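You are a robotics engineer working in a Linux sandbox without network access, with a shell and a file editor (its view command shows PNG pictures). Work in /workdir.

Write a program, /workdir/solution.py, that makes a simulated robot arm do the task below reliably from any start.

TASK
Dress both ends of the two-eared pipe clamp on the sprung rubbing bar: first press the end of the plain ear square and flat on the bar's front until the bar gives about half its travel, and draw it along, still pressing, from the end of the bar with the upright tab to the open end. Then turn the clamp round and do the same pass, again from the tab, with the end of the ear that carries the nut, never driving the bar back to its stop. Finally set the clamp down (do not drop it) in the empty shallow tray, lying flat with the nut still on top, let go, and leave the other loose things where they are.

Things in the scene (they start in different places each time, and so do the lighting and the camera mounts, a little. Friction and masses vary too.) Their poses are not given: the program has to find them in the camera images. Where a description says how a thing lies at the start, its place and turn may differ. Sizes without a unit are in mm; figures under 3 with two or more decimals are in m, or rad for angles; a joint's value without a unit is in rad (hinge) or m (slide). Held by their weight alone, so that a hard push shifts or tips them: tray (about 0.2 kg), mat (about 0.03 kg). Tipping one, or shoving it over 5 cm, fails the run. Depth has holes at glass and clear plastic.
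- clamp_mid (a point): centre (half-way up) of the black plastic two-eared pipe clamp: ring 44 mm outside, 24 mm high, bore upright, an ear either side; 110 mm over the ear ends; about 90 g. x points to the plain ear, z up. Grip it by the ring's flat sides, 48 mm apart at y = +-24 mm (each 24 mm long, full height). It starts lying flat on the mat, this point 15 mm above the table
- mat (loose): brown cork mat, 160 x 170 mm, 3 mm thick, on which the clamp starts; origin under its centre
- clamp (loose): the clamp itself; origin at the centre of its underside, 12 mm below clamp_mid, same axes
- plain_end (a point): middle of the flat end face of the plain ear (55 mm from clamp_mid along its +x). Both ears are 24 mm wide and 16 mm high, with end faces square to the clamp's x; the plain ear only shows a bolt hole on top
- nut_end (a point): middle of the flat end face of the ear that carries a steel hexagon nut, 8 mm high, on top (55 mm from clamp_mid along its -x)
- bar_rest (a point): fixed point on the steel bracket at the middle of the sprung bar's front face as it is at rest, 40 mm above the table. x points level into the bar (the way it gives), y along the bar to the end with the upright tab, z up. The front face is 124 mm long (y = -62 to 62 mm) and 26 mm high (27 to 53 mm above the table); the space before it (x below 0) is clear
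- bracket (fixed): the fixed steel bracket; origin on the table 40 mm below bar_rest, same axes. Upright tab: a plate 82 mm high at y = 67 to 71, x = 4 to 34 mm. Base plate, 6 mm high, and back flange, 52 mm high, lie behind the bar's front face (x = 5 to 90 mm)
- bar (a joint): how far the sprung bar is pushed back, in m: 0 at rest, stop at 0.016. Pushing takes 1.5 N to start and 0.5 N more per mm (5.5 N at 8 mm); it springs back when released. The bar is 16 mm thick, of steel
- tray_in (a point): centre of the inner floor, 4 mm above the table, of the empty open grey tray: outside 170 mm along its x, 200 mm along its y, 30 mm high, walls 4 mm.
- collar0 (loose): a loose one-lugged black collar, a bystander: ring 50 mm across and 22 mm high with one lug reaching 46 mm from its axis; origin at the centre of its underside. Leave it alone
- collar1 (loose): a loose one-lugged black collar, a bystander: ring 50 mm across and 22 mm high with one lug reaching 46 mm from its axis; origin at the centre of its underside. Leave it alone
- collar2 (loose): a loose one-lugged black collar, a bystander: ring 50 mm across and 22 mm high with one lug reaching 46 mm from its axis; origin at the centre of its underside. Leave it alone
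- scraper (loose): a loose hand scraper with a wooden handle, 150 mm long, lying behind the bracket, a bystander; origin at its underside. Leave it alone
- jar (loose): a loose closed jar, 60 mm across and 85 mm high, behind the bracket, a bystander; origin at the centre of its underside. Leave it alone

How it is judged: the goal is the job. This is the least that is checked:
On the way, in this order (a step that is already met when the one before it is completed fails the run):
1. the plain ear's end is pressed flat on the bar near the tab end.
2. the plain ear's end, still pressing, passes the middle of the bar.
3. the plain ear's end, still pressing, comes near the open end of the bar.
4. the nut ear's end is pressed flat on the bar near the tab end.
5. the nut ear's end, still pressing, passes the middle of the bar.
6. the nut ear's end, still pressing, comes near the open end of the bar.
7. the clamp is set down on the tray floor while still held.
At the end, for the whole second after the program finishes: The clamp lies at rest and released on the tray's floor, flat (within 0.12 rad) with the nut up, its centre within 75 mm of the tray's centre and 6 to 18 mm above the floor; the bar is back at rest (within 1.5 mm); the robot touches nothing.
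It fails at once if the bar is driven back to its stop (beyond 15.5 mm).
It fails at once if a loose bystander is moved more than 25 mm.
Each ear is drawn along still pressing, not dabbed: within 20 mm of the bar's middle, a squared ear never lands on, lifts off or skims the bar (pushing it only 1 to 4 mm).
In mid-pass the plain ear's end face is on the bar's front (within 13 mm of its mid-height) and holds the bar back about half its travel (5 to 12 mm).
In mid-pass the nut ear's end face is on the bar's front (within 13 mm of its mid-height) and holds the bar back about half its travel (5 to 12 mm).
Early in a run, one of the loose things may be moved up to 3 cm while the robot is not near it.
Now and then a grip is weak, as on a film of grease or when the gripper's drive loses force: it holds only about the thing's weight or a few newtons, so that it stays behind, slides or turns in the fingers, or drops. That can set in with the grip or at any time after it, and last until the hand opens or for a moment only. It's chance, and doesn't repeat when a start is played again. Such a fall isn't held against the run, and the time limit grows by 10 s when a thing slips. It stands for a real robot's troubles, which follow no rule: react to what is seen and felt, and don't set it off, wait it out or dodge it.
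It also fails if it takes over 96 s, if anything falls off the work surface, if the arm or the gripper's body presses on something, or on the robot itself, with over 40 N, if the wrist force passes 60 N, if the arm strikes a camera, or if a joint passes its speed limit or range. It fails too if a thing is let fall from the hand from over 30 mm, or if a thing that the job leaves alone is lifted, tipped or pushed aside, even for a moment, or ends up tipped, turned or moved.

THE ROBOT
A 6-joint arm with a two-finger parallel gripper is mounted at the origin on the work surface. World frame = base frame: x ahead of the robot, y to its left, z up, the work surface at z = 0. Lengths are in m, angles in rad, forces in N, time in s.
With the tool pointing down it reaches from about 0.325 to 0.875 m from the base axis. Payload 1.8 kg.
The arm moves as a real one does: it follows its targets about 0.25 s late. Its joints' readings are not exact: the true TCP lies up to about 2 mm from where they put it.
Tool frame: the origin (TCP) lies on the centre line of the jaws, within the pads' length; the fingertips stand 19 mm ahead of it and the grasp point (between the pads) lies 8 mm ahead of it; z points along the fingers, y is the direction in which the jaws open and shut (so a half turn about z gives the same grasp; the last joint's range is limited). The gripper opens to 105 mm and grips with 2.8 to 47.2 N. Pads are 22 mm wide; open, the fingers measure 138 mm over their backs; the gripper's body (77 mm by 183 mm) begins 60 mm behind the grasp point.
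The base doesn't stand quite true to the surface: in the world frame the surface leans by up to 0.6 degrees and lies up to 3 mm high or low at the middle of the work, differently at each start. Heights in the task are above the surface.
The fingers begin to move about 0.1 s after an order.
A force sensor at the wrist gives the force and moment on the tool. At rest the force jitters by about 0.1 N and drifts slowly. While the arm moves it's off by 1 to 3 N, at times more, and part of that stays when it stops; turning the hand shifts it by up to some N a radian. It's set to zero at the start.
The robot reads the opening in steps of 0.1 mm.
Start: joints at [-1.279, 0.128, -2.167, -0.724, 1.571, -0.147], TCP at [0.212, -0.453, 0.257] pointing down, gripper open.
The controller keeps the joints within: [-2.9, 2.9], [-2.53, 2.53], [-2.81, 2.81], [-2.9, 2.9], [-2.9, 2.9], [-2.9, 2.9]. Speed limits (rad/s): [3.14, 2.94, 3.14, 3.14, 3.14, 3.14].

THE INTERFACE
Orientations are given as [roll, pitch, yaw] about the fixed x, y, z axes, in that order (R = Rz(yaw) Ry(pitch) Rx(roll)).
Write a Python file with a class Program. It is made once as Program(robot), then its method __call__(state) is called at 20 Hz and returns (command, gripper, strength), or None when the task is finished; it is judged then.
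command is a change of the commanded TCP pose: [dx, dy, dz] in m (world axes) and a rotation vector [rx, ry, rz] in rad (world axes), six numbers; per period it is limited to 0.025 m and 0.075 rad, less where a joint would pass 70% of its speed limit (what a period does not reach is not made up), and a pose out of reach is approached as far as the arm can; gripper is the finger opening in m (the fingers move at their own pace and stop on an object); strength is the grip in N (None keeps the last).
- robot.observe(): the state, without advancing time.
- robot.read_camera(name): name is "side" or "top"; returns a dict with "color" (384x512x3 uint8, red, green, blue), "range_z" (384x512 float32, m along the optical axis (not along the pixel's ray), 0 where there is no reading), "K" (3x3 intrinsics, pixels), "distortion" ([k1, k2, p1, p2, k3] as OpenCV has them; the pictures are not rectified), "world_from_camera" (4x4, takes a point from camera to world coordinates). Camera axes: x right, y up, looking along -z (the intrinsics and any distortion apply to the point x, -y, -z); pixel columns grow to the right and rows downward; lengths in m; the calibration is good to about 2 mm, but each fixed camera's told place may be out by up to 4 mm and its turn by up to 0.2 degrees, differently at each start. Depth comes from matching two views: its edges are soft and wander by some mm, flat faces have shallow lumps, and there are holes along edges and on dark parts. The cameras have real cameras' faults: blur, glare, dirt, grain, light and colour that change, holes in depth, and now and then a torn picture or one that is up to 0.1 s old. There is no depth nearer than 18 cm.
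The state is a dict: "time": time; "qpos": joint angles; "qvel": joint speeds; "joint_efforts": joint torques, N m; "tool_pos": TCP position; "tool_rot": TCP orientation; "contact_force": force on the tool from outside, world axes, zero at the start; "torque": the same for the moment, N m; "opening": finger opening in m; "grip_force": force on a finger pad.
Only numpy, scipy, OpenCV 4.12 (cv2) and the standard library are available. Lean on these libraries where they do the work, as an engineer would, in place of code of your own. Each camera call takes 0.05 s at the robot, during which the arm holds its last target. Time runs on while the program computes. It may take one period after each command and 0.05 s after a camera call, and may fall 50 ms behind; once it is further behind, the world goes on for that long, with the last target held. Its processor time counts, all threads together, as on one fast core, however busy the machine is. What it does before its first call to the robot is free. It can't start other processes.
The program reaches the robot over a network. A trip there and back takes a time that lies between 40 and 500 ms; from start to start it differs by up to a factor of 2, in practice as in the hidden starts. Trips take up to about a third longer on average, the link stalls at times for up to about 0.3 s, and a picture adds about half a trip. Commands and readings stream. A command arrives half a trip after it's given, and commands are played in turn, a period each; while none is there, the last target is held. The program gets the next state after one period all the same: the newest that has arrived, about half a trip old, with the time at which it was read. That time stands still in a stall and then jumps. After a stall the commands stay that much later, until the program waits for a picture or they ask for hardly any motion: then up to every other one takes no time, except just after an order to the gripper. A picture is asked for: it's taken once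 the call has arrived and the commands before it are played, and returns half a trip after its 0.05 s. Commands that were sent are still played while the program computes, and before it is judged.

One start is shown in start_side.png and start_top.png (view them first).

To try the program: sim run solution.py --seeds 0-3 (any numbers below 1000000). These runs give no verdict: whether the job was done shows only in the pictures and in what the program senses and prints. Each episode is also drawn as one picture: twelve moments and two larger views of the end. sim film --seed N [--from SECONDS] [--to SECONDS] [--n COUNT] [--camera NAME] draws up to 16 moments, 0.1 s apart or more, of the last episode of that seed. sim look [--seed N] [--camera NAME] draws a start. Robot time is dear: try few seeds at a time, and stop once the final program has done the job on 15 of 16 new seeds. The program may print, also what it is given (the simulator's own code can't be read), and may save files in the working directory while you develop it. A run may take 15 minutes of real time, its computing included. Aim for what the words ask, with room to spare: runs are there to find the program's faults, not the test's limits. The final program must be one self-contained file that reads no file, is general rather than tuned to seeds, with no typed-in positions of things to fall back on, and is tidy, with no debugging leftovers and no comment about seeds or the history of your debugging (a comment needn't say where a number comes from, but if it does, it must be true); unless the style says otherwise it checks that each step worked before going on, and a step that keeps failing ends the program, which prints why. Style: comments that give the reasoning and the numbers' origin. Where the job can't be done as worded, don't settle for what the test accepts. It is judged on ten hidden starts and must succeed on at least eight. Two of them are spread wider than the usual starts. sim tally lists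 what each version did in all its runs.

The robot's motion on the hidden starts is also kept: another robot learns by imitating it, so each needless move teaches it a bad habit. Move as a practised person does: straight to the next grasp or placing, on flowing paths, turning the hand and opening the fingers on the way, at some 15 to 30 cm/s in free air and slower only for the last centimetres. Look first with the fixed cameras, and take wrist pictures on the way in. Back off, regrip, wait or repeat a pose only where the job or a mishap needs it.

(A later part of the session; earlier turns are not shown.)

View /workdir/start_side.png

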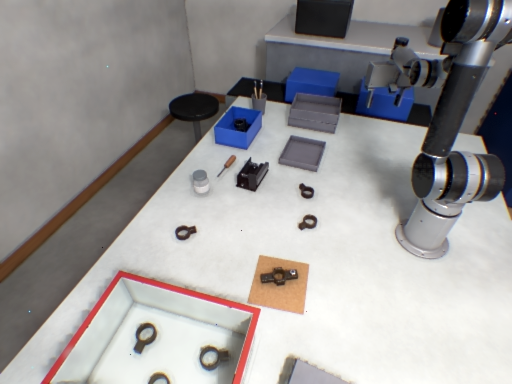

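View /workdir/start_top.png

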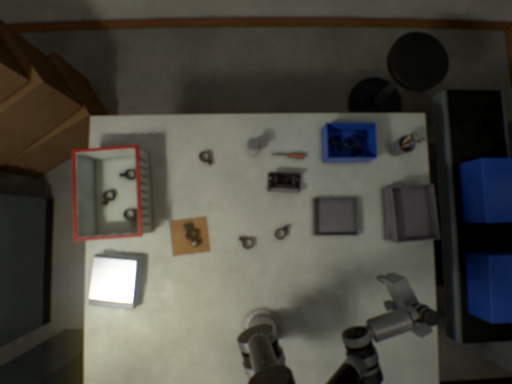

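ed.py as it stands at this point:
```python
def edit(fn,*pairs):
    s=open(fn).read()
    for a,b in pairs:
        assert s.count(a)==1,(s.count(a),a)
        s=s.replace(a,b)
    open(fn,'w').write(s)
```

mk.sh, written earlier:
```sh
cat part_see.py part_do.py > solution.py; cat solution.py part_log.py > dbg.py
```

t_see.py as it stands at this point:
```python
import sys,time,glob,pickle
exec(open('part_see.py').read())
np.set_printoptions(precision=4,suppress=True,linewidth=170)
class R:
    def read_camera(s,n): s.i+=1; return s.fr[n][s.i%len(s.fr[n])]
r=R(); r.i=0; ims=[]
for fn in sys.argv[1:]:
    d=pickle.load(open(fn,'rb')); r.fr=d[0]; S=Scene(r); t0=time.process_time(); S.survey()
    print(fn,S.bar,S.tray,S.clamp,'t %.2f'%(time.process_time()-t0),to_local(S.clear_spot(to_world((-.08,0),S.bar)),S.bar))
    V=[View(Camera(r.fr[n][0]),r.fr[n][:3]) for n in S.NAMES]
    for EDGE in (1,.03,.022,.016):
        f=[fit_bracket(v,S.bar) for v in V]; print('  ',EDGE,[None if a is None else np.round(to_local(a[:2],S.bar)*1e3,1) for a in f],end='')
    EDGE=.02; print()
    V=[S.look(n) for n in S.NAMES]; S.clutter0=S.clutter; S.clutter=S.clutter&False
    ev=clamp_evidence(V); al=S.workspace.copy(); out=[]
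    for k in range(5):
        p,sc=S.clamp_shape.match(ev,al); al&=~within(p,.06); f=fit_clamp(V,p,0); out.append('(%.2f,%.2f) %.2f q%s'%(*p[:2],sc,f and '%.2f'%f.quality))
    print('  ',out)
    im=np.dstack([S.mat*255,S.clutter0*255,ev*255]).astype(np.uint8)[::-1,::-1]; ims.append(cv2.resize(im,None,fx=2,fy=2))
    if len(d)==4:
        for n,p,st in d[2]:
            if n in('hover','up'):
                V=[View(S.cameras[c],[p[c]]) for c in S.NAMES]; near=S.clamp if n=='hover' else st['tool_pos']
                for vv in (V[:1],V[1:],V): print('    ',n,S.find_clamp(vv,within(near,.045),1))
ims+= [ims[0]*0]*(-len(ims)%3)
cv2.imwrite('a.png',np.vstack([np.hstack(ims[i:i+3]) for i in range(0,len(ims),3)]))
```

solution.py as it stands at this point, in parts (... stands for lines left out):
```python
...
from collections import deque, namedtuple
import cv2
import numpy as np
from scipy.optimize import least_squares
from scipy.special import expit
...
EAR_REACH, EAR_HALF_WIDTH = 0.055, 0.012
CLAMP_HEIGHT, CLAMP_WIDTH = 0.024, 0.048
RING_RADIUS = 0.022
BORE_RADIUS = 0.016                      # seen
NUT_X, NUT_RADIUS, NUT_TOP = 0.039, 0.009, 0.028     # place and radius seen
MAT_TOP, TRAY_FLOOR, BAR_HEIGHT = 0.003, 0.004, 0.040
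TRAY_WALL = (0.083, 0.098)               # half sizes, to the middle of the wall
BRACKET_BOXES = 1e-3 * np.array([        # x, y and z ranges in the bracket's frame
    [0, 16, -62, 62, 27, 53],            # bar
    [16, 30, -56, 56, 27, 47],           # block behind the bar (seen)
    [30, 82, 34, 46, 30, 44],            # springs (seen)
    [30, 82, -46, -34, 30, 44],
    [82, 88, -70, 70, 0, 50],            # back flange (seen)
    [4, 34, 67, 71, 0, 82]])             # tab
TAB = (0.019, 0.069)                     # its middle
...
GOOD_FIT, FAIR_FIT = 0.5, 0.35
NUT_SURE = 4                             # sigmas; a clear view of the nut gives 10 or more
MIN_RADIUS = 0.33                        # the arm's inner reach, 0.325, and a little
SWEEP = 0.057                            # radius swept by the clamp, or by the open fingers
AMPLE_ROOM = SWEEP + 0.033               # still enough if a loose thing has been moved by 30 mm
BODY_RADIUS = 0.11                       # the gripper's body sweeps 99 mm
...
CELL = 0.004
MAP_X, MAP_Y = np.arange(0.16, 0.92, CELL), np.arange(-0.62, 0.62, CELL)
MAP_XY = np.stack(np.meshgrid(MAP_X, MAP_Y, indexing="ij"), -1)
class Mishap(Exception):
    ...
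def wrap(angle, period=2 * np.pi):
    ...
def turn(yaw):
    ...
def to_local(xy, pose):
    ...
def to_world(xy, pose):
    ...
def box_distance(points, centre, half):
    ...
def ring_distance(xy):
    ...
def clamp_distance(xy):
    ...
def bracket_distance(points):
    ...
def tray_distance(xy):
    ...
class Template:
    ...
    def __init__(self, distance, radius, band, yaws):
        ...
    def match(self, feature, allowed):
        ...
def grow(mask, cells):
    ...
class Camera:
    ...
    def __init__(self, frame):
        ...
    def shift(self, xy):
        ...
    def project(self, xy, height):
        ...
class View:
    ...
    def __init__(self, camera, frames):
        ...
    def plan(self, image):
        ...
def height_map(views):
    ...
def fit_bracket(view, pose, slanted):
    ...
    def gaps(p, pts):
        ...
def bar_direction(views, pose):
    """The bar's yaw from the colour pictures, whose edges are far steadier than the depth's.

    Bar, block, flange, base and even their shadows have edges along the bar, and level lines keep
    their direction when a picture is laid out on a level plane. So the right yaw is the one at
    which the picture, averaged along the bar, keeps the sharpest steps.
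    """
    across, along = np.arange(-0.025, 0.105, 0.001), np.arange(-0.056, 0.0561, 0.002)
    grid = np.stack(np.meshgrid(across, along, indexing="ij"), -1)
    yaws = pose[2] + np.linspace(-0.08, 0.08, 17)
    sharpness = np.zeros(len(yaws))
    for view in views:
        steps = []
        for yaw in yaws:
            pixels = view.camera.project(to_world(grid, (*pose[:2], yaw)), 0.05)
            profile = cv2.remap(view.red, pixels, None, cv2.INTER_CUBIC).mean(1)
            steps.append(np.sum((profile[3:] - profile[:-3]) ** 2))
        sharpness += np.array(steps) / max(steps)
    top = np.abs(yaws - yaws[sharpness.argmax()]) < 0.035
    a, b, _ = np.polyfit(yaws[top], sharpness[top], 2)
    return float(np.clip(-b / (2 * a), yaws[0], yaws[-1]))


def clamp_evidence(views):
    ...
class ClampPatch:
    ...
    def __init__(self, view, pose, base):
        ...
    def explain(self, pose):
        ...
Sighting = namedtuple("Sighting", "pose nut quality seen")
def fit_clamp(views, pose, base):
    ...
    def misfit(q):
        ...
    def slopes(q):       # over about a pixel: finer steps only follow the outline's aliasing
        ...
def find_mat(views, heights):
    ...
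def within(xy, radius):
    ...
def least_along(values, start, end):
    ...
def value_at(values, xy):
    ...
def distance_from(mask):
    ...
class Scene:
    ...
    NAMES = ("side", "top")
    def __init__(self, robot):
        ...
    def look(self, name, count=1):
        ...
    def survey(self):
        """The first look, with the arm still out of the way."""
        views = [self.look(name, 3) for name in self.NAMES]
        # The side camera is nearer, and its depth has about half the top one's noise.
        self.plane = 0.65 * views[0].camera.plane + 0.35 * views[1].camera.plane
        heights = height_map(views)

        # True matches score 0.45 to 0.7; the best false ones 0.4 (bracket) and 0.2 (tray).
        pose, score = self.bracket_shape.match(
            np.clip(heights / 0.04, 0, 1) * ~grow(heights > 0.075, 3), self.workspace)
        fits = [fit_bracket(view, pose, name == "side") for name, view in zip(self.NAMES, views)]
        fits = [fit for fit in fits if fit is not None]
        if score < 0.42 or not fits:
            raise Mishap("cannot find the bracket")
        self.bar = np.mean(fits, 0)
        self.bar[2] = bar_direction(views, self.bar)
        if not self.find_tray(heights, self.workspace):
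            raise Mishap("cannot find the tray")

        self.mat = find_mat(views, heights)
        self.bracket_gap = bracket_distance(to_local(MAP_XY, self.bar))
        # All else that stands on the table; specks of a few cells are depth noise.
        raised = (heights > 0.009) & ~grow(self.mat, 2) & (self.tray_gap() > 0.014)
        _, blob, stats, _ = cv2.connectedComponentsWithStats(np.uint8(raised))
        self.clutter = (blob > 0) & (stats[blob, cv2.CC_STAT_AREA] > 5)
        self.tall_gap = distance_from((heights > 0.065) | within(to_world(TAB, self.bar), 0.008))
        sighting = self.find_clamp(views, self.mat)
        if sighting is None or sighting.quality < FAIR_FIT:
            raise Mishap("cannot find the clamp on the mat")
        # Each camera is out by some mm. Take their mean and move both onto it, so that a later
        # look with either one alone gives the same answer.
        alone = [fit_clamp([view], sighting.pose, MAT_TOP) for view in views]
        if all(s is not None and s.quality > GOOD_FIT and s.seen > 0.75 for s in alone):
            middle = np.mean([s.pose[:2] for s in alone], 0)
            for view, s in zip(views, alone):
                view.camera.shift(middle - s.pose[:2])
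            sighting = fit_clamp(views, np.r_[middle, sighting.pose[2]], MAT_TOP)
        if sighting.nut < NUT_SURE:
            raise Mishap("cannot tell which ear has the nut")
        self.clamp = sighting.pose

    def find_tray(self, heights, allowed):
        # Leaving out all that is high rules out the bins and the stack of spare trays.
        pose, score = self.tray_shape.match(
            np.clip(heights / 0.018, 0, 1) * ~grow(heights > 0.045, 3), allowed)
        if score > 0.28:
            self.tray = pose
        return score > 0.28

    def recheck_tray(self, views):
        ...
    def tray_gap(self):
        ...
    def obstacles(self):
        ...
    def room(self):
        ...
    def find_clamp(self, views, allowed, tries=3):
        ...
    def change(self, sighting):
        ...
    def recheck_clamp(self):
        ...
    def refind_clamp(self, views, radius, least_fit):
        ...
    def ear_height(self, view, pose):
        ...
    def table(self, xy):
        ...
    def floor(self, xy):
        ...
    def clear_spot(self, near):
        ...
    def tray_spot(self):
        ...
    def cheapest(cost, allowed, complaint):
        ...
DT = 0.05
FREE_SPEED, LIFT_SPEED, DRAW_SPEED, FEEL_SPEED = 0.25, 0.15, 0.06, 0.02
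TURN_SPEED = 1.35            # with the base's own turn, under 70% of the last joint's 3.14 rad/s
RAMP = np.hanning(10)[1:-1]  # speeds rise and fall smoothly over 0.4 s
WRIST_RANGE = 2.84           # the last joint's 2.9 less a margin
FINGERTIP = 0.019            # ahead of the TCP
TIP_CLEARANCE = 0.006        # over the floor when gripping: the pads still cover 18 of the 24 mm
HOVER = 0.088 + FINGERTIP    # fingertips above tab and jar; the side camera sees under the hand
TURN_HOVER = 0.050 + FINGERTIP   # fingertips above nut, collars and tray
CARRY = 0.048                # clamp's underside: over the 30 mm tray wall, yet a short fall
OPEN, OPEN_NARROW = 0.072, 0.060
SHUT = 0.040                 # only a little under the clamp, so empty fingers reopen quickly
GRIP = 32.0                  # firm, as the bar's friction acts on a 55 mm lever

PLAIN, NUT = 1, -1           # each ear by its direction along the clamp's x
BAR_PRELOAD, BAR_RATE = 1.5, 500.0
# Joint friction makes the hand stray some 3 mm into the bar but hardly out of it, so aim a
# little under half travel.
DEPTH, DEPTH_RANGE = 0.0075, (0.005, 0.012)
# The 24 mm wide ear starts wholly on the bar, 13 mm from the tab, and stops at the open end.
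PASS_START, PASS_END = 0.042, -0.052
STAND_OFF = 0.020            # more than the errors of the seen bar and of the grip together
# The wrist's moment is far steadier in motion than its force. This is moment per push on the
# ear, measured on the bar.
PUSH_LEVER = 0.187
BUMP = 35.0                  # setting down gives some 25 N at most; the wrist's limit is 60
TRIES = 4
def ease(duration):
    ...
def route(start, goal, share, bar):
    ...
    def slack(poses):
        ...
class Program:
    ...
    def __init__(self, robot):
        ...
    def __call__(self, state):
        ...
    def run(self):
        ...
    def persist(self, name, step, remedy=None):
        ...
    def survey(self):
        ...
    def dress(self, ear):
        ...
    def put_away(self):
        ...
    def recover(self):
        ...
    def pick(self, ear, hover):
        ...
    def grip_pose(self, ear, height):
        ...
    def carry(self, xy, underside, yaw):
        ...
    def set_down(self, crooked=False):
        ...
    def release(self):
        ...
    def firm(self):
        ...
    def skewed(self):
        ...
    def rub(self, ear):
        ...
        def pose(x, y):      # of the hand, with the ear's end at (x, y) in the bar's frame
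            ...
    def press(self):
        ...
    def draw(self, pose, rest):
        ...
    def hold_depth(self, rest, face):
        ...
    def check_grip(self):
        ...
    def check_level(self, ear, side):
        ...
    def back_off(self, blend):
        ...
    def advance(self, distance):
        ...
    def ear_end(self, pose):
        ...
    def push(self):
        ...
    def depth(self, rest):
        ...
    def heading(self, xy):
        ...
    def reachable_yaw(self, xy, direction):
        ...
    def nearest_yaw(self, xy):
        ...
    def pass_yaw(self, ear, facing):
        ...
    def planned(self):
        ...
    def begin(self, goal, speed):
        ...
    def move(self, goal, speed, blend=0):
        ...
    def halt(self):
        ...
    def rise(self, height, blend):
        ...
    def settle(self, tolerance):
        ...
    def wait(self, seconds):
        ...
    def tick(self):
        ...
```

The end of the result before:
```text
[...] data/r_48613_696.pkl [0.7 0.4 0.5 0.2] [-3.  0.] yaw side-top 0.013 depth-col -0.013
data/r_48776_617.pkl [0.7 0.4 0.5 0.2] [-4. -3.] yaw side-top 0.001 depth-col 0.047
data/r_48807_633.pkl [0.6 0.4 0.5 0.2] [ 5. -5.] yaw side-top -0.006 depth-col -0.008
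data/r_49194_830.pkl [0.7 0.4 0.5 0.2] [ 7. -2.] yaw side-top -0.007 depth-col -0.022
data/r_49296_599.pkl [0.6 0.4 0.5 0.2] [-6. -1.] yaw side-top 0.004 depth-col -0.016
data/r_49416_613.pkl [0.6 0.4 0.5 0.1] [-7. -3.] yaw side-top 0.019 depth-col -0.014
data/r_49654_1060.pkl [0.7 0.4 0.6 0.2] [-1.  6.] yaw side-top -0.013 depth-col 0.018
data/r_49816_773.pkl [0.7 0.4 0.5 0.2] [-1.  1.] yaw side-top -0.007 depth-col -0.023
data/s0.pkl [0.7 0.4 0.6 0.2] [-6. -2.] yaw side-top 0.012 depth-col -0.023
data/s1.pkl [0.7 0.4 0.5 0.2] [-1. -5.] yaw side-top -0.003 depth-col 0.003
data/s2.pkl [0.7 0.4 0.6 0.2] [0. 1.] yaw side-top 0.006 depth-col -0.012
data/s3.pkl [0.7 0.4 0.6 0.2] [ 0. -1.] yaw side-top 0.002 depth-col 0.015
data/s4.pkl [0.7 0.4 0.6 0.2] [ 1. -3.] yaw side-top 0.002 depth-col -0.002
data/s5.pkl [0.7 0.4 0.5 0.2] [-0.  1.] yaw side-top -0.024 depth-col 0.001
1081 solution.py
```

```bash
cd /workdir; python3 - <<'E'
from ed import edit
edit('part_see.py',("np.linspace(-0.08, 0.08, 17)","np.linspace(-0.11, 0.11, 23)"),
("        # True matches score 0.45 to 0.7; the best false ones 0.4 (bracket) and 0.2 (tray).\n","        # The bracket scores 0.6 to 0.7, other things about 0.4.\n"),
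("        # Leaving out all that is high rules out the bins and the stack of spare trays.\n","        # Leaving out all that is high rules out the bins and the stack of spare trays. The tray\n        # then scores 0.4 to 0.6 when in full view, other things about 0.2.\n"))
E
sh mk.sh; sim run solution.py --seeds 100-107
```

```text
seed 100: ran (34.77 s, 0.31 s of it while the program computed)
  peaks (forces smoothed over 0.04 s; joint_speed as a share of its limit): {'wrist_N': 20.13, 'joint_speed': 0.53}
  printed:
    Plain ear drawn along, with the bar 6.1 to 9.5 mm back.
    Nut ear drawn along, with the bar 6.3 to 9.8 mm back.
    Done: both ears dressed and the clamp laid in the tray.
seed 101: ran (32.47 s, 0.23 s of it while the program computed)
  peaks (forces smoothed over 0.04 s; joint_speed as a share of its limit): {'wrist_N': 27.8, 'joint_speed': 0.45}
  printed:
    Plain ear drawn along, with the bar 6.2 to 8.3 mm back.
    Nut ear drawn along, with the bar 6.1 to 8.3 mm back.
    Done: both ears dressed and the clamp laid in the tray.
seed 102: ran (34.69 s, 0.24 s of it while the program computed)
  peaks (forces smoothed over 0.04 s; joint_speed as a share of its limit): {'wrist_N': 13.28, 'joint_speed': 0.49}
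  printed:
    Plain ear drawn along, with the bar 6.0 to 9.3 mm back.
    Nut ear drawn along, with the bar 6.4 to 9.3 mm back.
    Done: both ears dressed and the clamp laid in the tray.
seed 103: ran (34.14 s, 0.26 s of it while the program computed)
  peaks (forces smoothed over 0.04 s; joint_speed as a share of its limit): {'wrist_N': 19.12, 'joint_speed': 0.47}
  printed:
    Plain ear drawn along, with the bar 6.1 to 9.3 mm back.
    Nut ear drawn along, with the bar 6.1 to 9.3 mm back.
    Done: both ears dressed and the clamp laid in the tray.
seed 104: ran (34.98 s, 0.16 s of it while the program computed)
  peaks (forces smoothed over 0.04 s; joint_speed as a share of its limit): {'wrist_N': 16.23, 'joint_speed': 0.51}
  printed:
    Plain ear drawn along, with the bar 6.0 to 8.9 mm back.
    Nut ear drawn along, with the bar 6.0 to 9.1 mm back.
    Done: both ears dressed and the clamp laid in the tray.
seed 105: ran (32.3 s, 0.47 s of it while the program computed)
  peaks (forces smoothed over 0.04 s; joint_speed as a share of its limit): {'wrist_N': 15.16, 'joint_speed': 0.45}
  printed:
    Plain ear drawn along, with the bar 5.7 to 9.0 mm back.
    Nut ear drawn along, with the bar 5.9 to 9.3 mm back.
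    Done: both ears dressed and the clamp laid in the tray.
seed 106: ran (34.15 s, 0.15 s of it while the program computed)
  peaks (forces smoothed over 0.04 s; joint_speed as a share of its limit): {'wrist_N': 20.02, 'joint_speed': 0.44}
  printed:
    Plain ear drawn along, with the bar 5.5 to 9.4 mm back.
    Nut ear drawn along, with the bar 6.4 to 8.8 mm back.
    Done: both ears dressed and the clamp laid in the tray.
seed 107: ran (31.52 s, 0.19 s of it while the program computed)
  peaks (forces smoothed over 0.04 s; joint_speed as a share of its limit): {'wrist_N': 25.89, 'joint_speed': 0.44}
  printed:
    Plain ear drawn along, with the bar 6.1 to 7.9 mm back.
    Nut ear drawn along, with the bar 6.1 to 7.8 mm back.
    Done: both ears dressed and the clamp laid in the tray.
seed 100 drawn, picture: /workdir/pics/film_50_100.png
seed 101 drawn, picture: /workdir/pics/film_50_101.png
seed 102 drawn, picture: /workdir/pics/film_50_102.png
seed 103 drawn, picture: /workdir/pics/film_50_103.png
seed 104 drawn, picture: /workdir/pics/film_50_104.png
seed 105 drawn, picture: /workdir/pics/film_50_105.png
seed 106 drawn, picture: /workdir/pics/film_50_106.png
seed 107 drawn, picture: /workdir/pics/film_50_107.png
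8 run
```

```bash
cd /workdir; cat > sheet.py <<'E'
import cv2,numpy as np,sys
ims=[]
for f in sys.argv[1:]:
    im=cv2.imread(f); a=cv2.resize(im[20:200,30:270],(400,300),interpolation=cv2.INTER_CUBIC); b=cv2.resize(im[675+40:675+400,660:1140],(400,300),interpolation=cv2.INTER_AREA)
    c=cv2.resize(im[675+120:675+330,120:480],(514,300),interpolation=cv2.INTER_CUBIC)
    cv2.putText(a,f[-7:-4],(4,20),0,.7,(0,255,255),2); ims.append(np.hstack([a,b,c])[:,:1314])
cv2.imwrite('a.png',np.vstack(ims[:4])); cv2.imwrite('b.png',np.vstack(ims[4:]))
E
python3 sheet.py pics/film_50_10?.png
```

View /workdir/a.png

View /workdir/b.png

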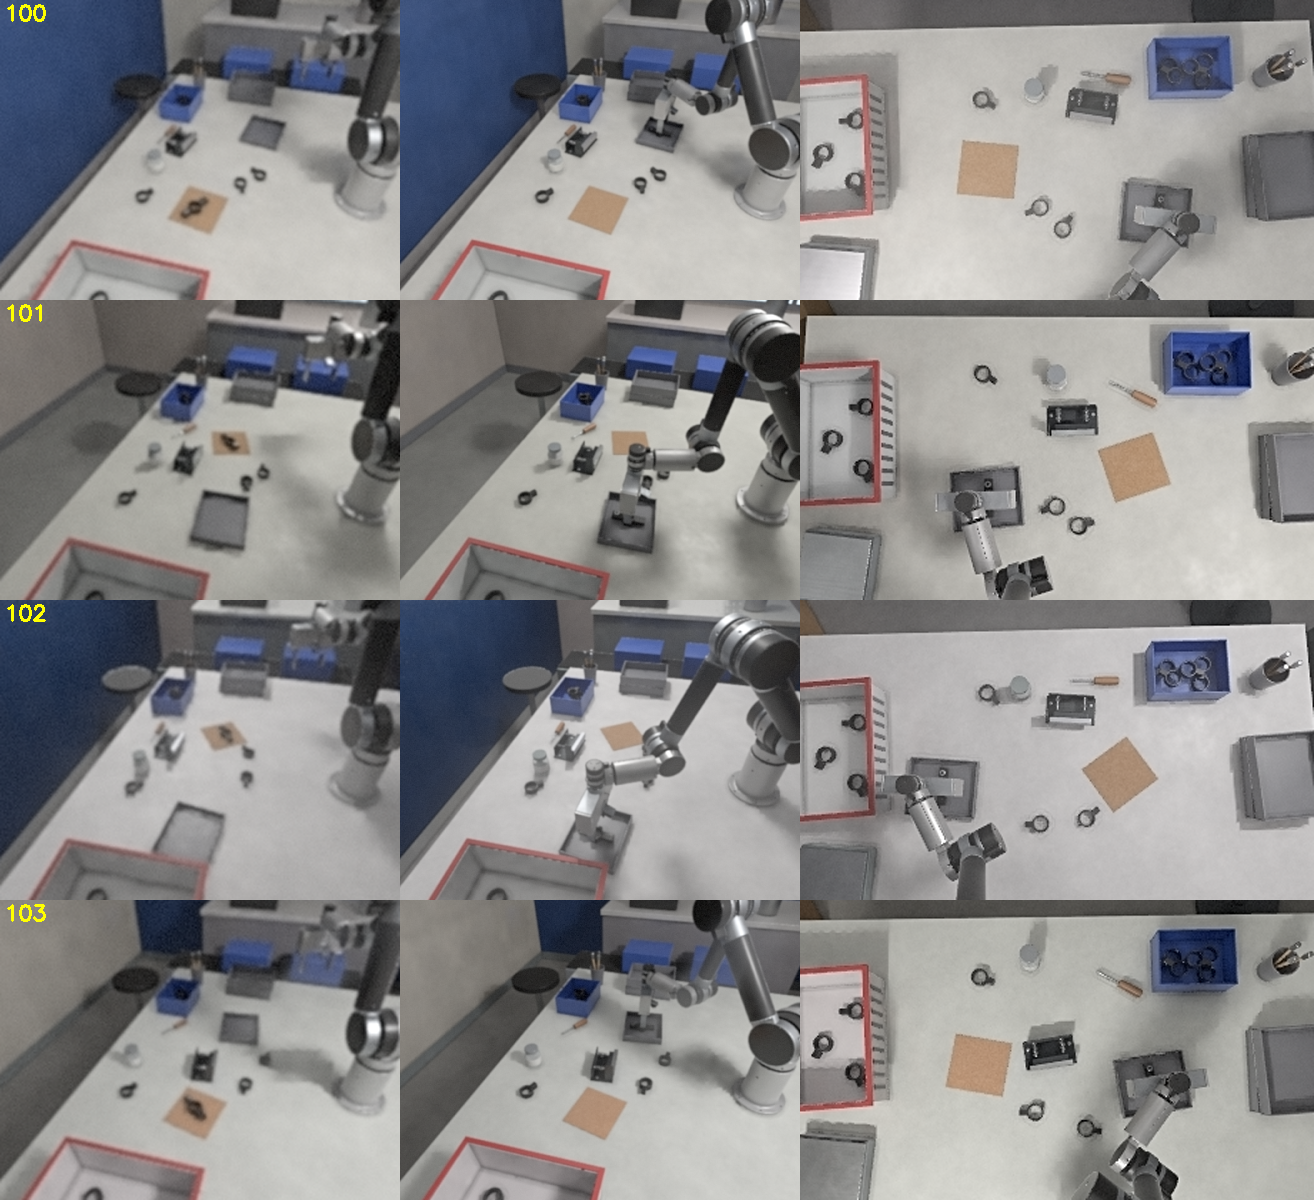

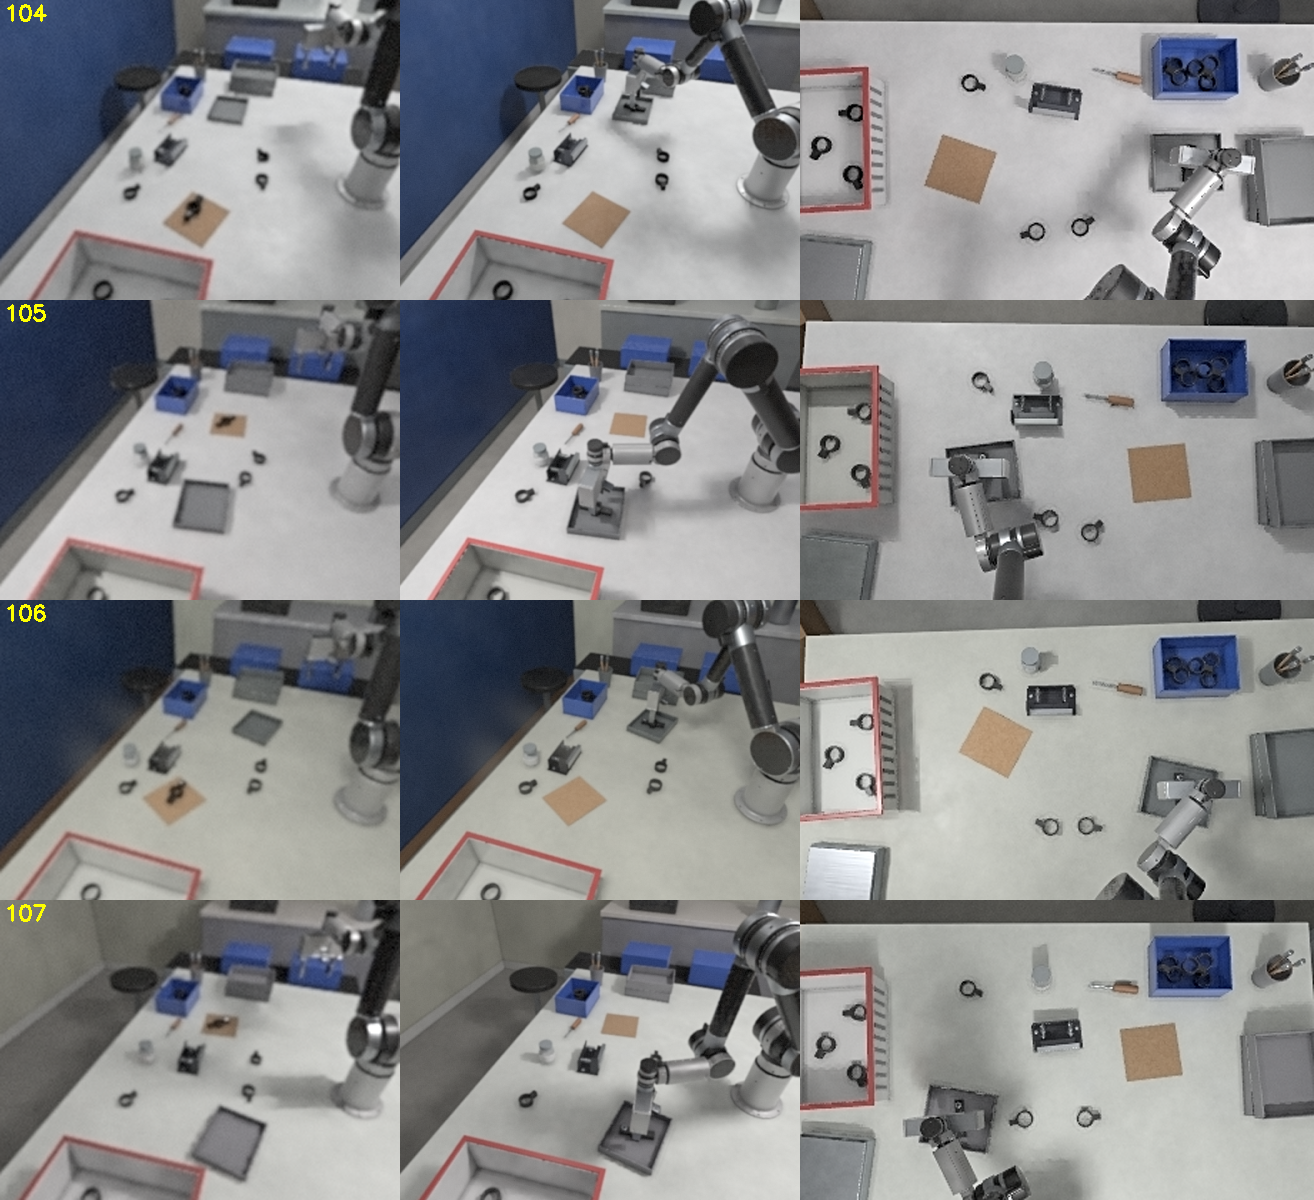

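```bash
cd /workdir; python3 - <<'E'
from ed import edit
edit('part_do.py',('''# Joint friction makes the hand stray some 3 mm into the bar but hardly out of it, so aim a
# little under half travel.
DEPTH, DEPTH_RANGE = 0.0075,''','''# Half travel. Joint friction makes the hand stray up to 2 mm short of it and 3 mm beyond.
DEPTH, DEPTH_RANGE = 0.008,'''))
E
sh mk.sh; sim run solution.py --seeds 200-207 | grep -v drawn,
```

```text
seed 200: ran (33.37 s, 0.41 s of it while the program computed)
  peaks (forces smoothed over 0.04 s; joint_speed as a share of its limit): {'wrist_N': 29.28, 'joint_speed': 0.44}
  printed:
    Plain ear drawn along, with the bar 6.8 to 9.3 mm back.
    Nut ear drawn along, with the bar 6.6 to 8.9 mm back.
    Done: both ears dressed and the clamp laid in the tray.
seed 201: ran (34.31 s, 0.17 s of it while the program computed)
  peaks (forces smoothed over 0.04 s; joint_speed as a share of its limit): {'wrist_N': 21.4, 'joint_speed': 0.47}
  printed:
    Plain ear drawn along, with the bar 6.6 to 10.1 mm back.
    Nut ear drawn along, with the bar 6.6 to 9.8 mm back.
    Done: both ears dressed and the clamp laid in the tray.
seed 202: ran (25.94 s, 0.17 s of it while the program computed)
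  peaks (forces smoothed over 0.04 s; joint_speed as a share of its limit): {'wrist_N': 11.32, 'joint_speed': 0.45}
  printed:
    Plain ear drawn along, with the bar 6.8 to 8.7 mm back.
    Nut ear drawn along, with the bar 6.6 to 8.7 mm back.
    Done: both ears dressed and the clamp laid in the tray.
seed 203: ran (35.62 s, 0.33 s of it while the program computed)
  peaks (forces smoothed over 0.04 s; joint_speed as a share of its limit): {'wrist_N': 19.92, 'joint_speed': 0.44}
  printed:
    Plain ear drawn along, with the bar 6.7 to 9.4 mm back.
    Nut ear drawn along, with the bar 6.7 to 9.6 mm back.
    Done: both ears dressed and the clamp laid in the tray.
seed 204: ran (33.61 s, 0.17 s of it while the program computed)
  peaks (forces smoothed over 0.04 s; joint_speed as a share of its limit): {'wrist_N': 22.43, 'joint_speed': 0.45}
  printed:
    Plain ear drawn along, with the bar 6.5 to 9.1 mm back.
    Nut ear drawn along, with the bar 6.7 to 9.4 mm back.
    Done: both ears dressed and the clamp laid in the tray.
seed 205: ran (48.6 s, 0.17 s of it while the program computed)
  peaks (forces smoothed over 0.04 s; joint_speed as a share of its limit): {'wrist_N': 27.51, 'joint_speed': 0.44}
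  printed:
    9.0 s, plain ear: the grip gave way
    Plain ear drawn along, with the bar 6.8 to 9.4 mm back.
    30.5 s, nut ear: the grip gave way
    Nut ear drawn along, with the bar 6.6 to 9.6 mm back.
    Done: both ears dressed and the clamp laid in the tray.
seed 206: ran (31.66 s, 0.16 s of it while the program computed)
  peaks (forces smoothed over 0.04 s; joint_speed as a share of its limit): {'wrist_N': 20.95, 'joint_speed': 0.46}
  printed:
    Plain ear drawn along, with the bar 6.5 to 9.6 mm back.
    Nut ear drawn along, with the bar 6.4 to 9.7 mm back.
    Done: both ears dressed and the clamp laid in the tray.
seed 207: ran (34.86 s, 0.32 s of it while the program computed)
  peaks (forces smoothed over 0.04 s; joint_speed as a share of its limit): {'wrist_N': 24.13, 'joint_speed': 0.47}
  printed:
    Plain ear drawn along, with the bar 6.5 to 8.8 mm back.
    Nut ear drawn along, with the bar 6.6 to 8.9 mm back.
    Done: both ears dressed and the clamp laid in the tray.
8 run
```

```bash
cd /workdir; sim run solution.py --seeds 208-215 | grep -v drawn,; python3 sheet.py $(ls pics/film_*_20[0-7].png); cp a.png c.png; cp b.png d.png; python3 sheet.py $(ls pics/film_*_20[89].png pics/film_*_21?.png); python3 -c "
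import cv2,numpy as np
r=lambda f:cv2.resize(cv2.imread(f),None,fx=.76,fy=.76,interpolation=cv2.INTER_AREA)
cv2.imwrite('e.png',np.hstack([r('c.png'),r('d.png')])); cv2.imwrite('f.png',np.hstack([r('a.png'),r('b.png')]))"
```

View /workdir/e.png

View /workdir/f.png

```text
seed 208: ran (39.98 s, 0.3 s of it while the program computed)
  peaks (forces smoothed over 0.04 s; joint_speed as a share of its limit): {'wrist_N': 15.49, 'joint_speed': 0.44}
  printed:
    7.0 s, plain ear: the grip gave way
    Plain ear drawn along, with the bar 6.7 to 9.4 mm back.
    Nut ear drawn along, with the bar 6.8 to 9.5 mm back.
    Done: both ears dressed and the clamp laid in the tray.
seed 209: ran (31.31 s, 0.18 s of it while the program computed)
  peaks (forces smoothed over 0.04 s; joint_speed as a share of its limit): {'wrist_N': 24.49, 'joint_speed': 0.56}
  printed:
    Plain ear drawn along, with the bar 6.7 to 9.5 mm back.
    Nut ear drawn along, with the bar 6.6 to 9.2 mm back.
    Done: both ears dressed and the clamp laid in the tray.
seed 210: ran (53.76 s, 0.2 s of it while the program computed)
  peaks (forces smoothed over 0.04 s; joint_speed as a share of its limit): {'wrist_N': 23.83, 'joint_speed': 0.45}
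  printed:
    8.7 s, plain ear: the grip gave way
    17.4 s, plain ear: the grip gave way
    Plain ear drawn along, with the bar 6.7 to 8.9 mm back.
    Nut ear drawn along, with the bar 6.7 to 8.9 mm back.
    Done: both ears dressed and the clamp laid in the tray.
seed 211: ran (47.48 s, 0.17 s of it while the program computed)
  peaks (forces smoothed over 0.04 s; joint_speed as a share of its limit): {'wrist_N': 16.11, 'joint_speed': 0.44}
  printed:
    Plain ear drawn along, with the bar 6.7 to 8.3 mm back.
    26.7 s, nut ear: the clamp slid back in the fingers
    Nut ear drawn along, with the bar 6.6 to 8.3 mm back.
    Done: both ears dressed and the clamp laid in the tray.
seed 212: ran (33.04 s, 0.19 s of it while the program computed)
  peaks (forces smoothed over 0.04 s; joint_speed as a share of its limit): {'wrist_N': 16.73, 'joint_speed': 0.56}
  printed:
    Plain ear drawn along, with the bar 6.6 to 8.5 mm back.
    Nut ear drawn along, with the bar 6.5 to 8.5 mm back.
    Done: both ears dressed and the clamp laid in the tray.
seed 213: ran (35.5 s, 0.43 s of it while the program computed)
  peaks (forces smoothed over 0.04 s; joint_speed as a share of its limit): {'wrist_N': 18.7, 'joint_speed': 0.44}
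  printed:
    Plain ear drawn along, with the bar 6.6 to 9.5 mm back.
    Nut ear drawn along, with the bar 6.7 to 9.6 mm back.
    Done: both ears dressed and the clamp laid in the tray.
seed 214: ran (26.22 s, 0.36 s of it while the program computed)
  peaks (forces smoothed over 0.04 s; joint_speed as a share of its limit): {'wrist_N': 12.49, 'joint_speed': 0.45}
  printed:
    Plain ear drawn along, with the bar 6.8 to 9.6 mm back.
    Nut ear drawn along, with the bar 6.6 to 9.6 mm back.
    Done: both ears dressed and the clamp laid in the tray.
seed 215: ran (27.26 s, 0.17 s of it while the program computed)
  peaks (forces smoothed over 0.04 s; joint_speed as a share of its limit): {'wrist_N': 19.27, 'joint_speed': 0.41}
  printed:
    Plain ear drawn along, with the bar 6.7 to 8.8 mm back.
    Nut ear drawn along, with the bar 6.7 to 8.8 mm back.
    Done: both ears dressed and the clamp laid in the tray.
8 run
```

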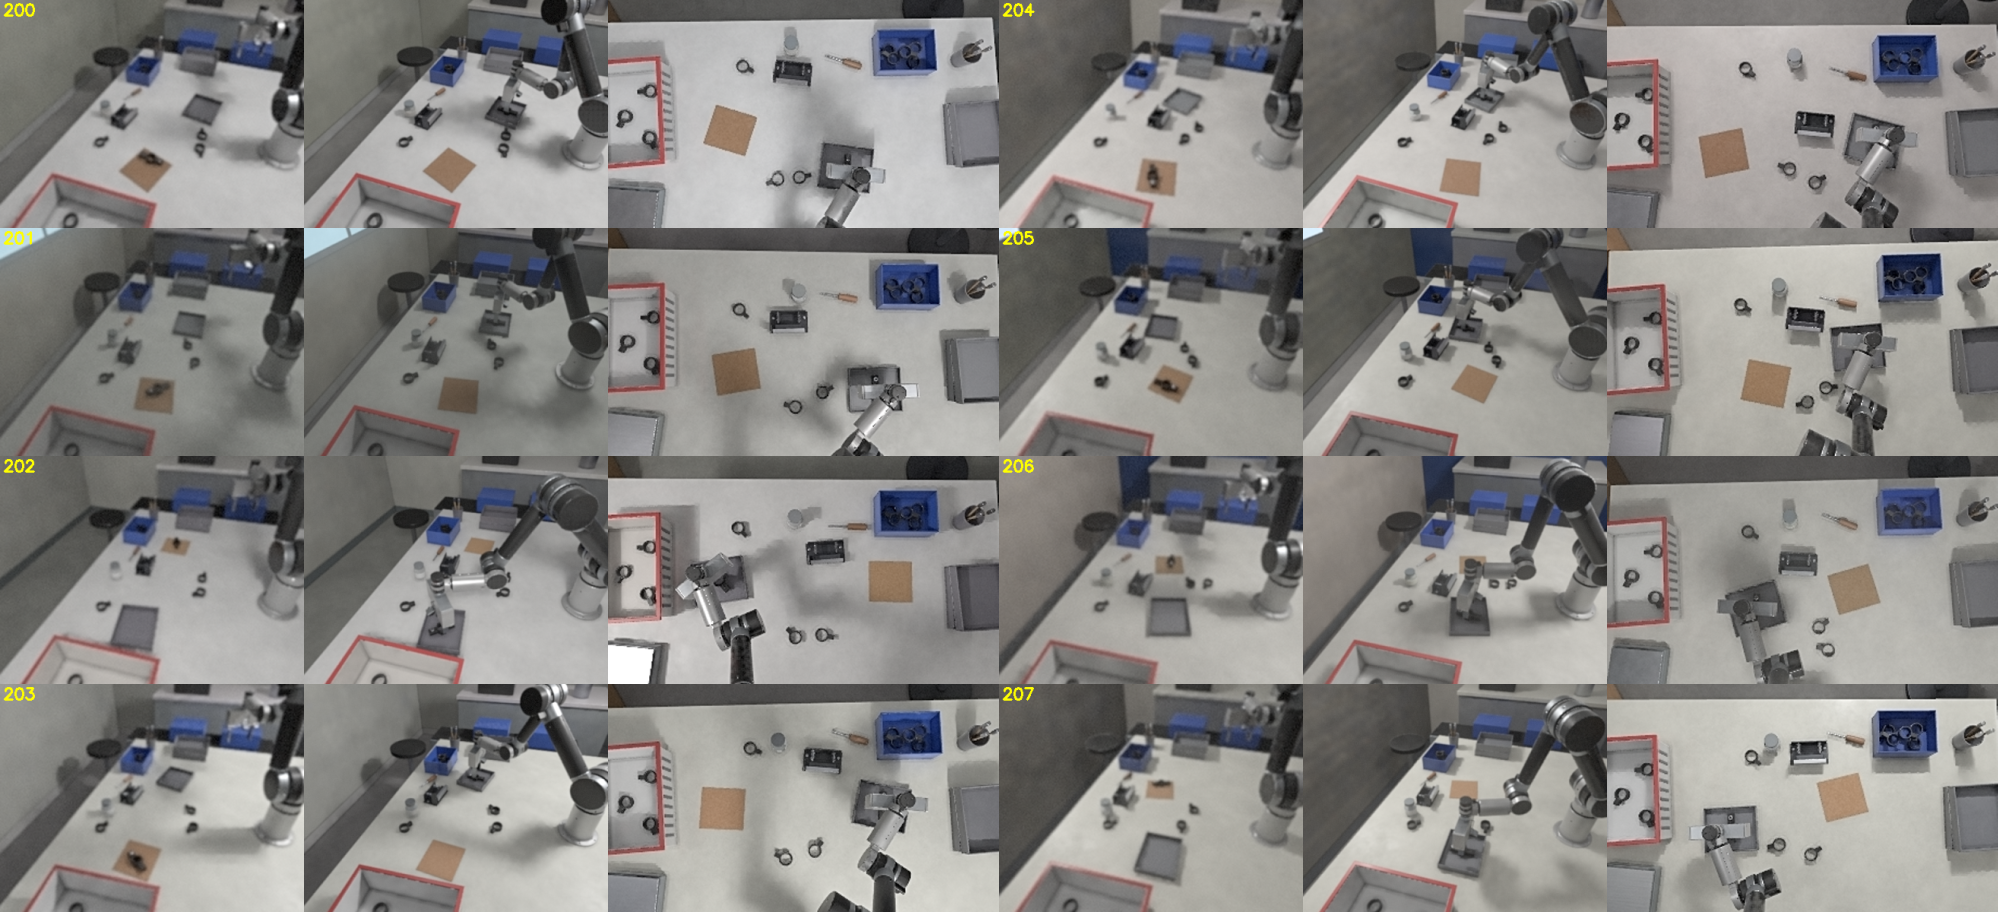

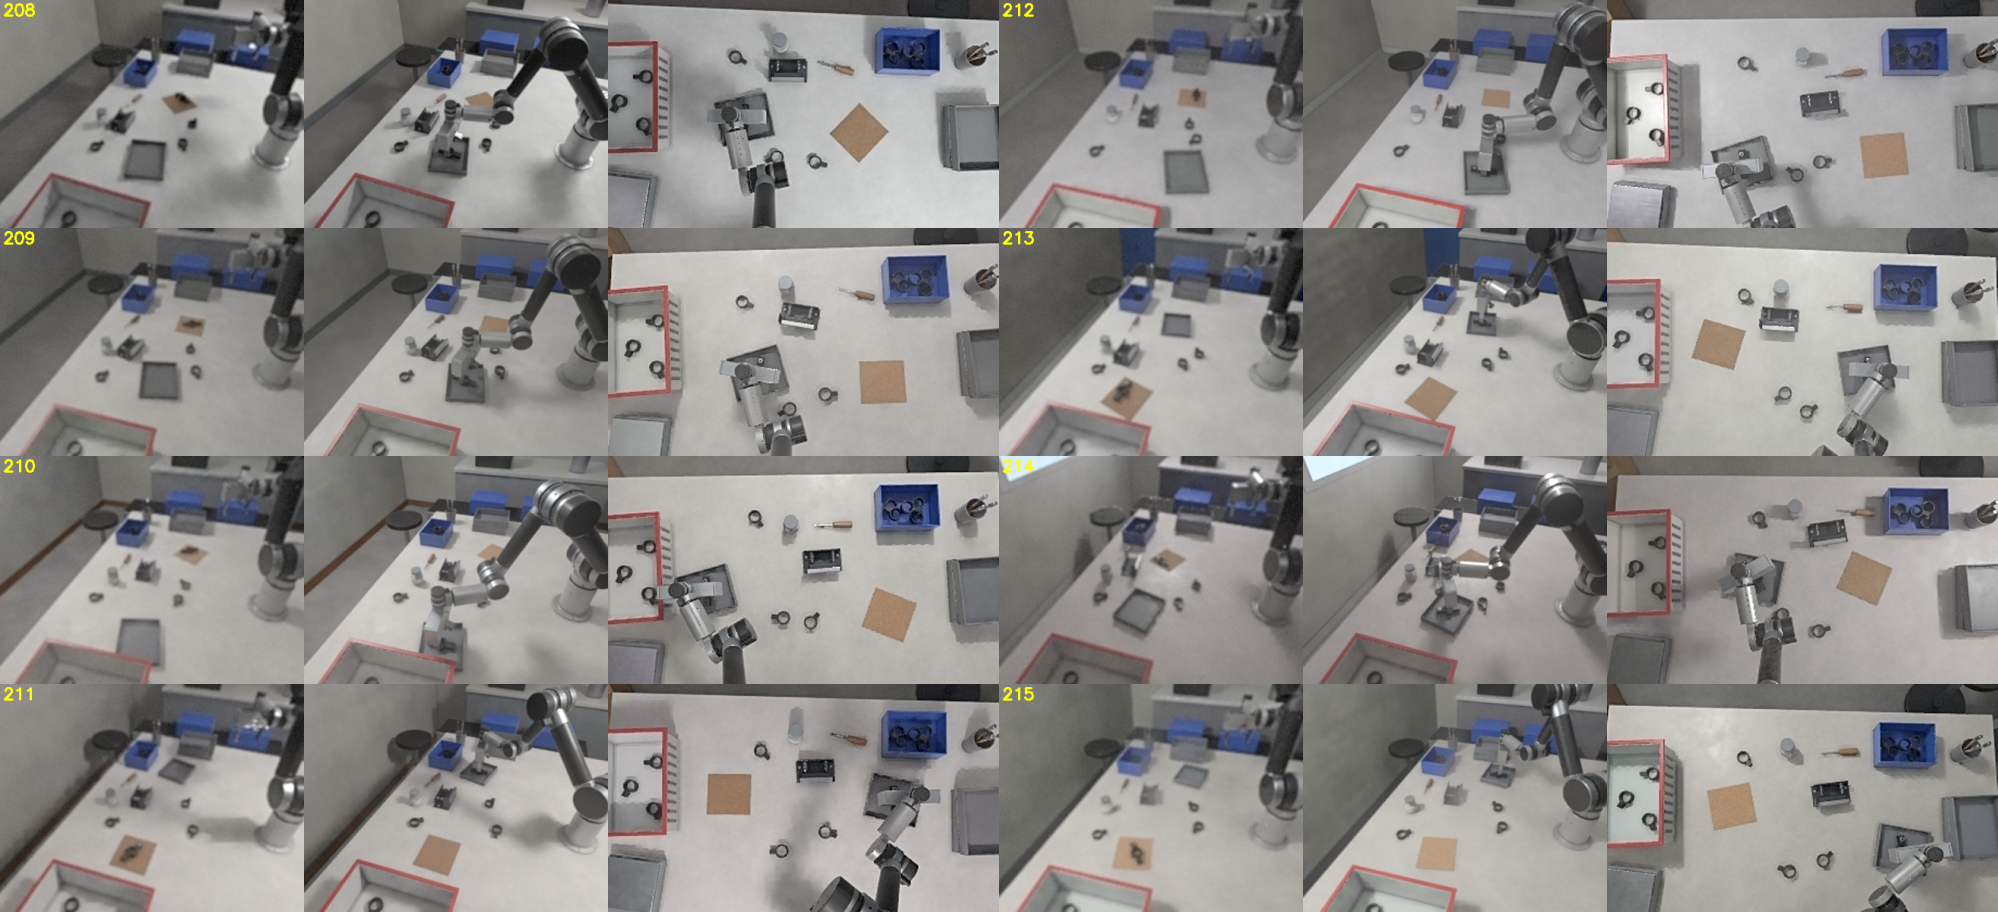

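```bash
cd /workdir; sim tally; grep -nE "open\(|pickle|seed|debug|^import|^from|print\(" solution.py; mkdir -p dev; mv *.py *.sh data dev/ ; mv dev/solution.py .; rm -f a.png b.png c.png d.png e.png f.png t.png p?.png q*.png br.png cl.png; rm -rf __pycache__; python3 -c "import ast;ast.parse(open('solution.py').read())"; ls
```

```text
versions 1-3: 11 runs
version 4, dbg.py: 5 runs, on seeds 5-9; peak wrist force 27 N, highest fall 0 mm, largest shift of a thing to be left alone 0 mm
version 5, i1.py: 1 runs, on seeds 10; peak wrist force 17 N, highest fall 19 mm, largest shift of a thing to be left alone 1 mm
version 6, i2.py: 1 runs, on seeds 1; peak wrist force 46 N, highest fall 23 mm, largest shift of a thing to be left alone 0 mm
version 7, i2.py: 1 runs, on seeds 11; peak wrist force 14 N, highest fall 23 mm, largest shift of a thing to be left alone 0 mm
version 8, dbg.py: 6 runs, on seeds 12-17; peak wrist force 22 N, highest fall 1 mm, largest shift of a thing to be left alone 0 mm
version 9, dbg.py: 7 runs, on seeds 14,18-23; peak wrist force 63 N, highest fall 0 mm, largest shift of a thing to be left alone 0 mm
version 10, i3.py: 1 runs, on seeds 22; peak wrist force 7 N, highest fall 0 mm, largest shift of a thing to be left alone 0 mm
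version 11, i3.py: 1 runs, on seeds 22; peak wrist force 7 N, highest fall 0 mm, largest shift of a thing to be left alone 0 mm
version 12, dbg.py: 6 runs, on seeds 24-29; peak wrist force 25 N, highest fall 0 mm, largest shift of a thing to be left alone 0 mm
version 13, dbg.py: 2 runs, on seeds 29-30; peak wrist force 22 N, highest fall 0 mm, largest shift of a thing to be left alone 0 mm
version 14, solution.py: 8 runs, on seeds 100-107; peak wrist force 28 N, highest fall 0 mm, largest shift of a thing to be left alone 0 mm
version 15, solution.py as it stands: 16 runs, on seeds 200-215; peak wrist force 29 N, highest fall 0 mm, largest shift of a thing to be left alone 0 mm
13:from collections import deque, namedtuple
15:import cv2
16:import numpy as np
17:from scipy.optimize import least_squares
18:from scipy.special import expit
664:            print("Done: both ears dressed and the clamp laid in the tray.")
666:            print(f"Stopped: {mishap}.")
679:                print(f"{self.state['time']:.1f} s, {name}: {reason}")
884:        print(f"{'Plain' if ear == PLAIN else 'Nut'} ear drawn along, "
dev
pics
solution.py
start_side.png
start_top.png
```

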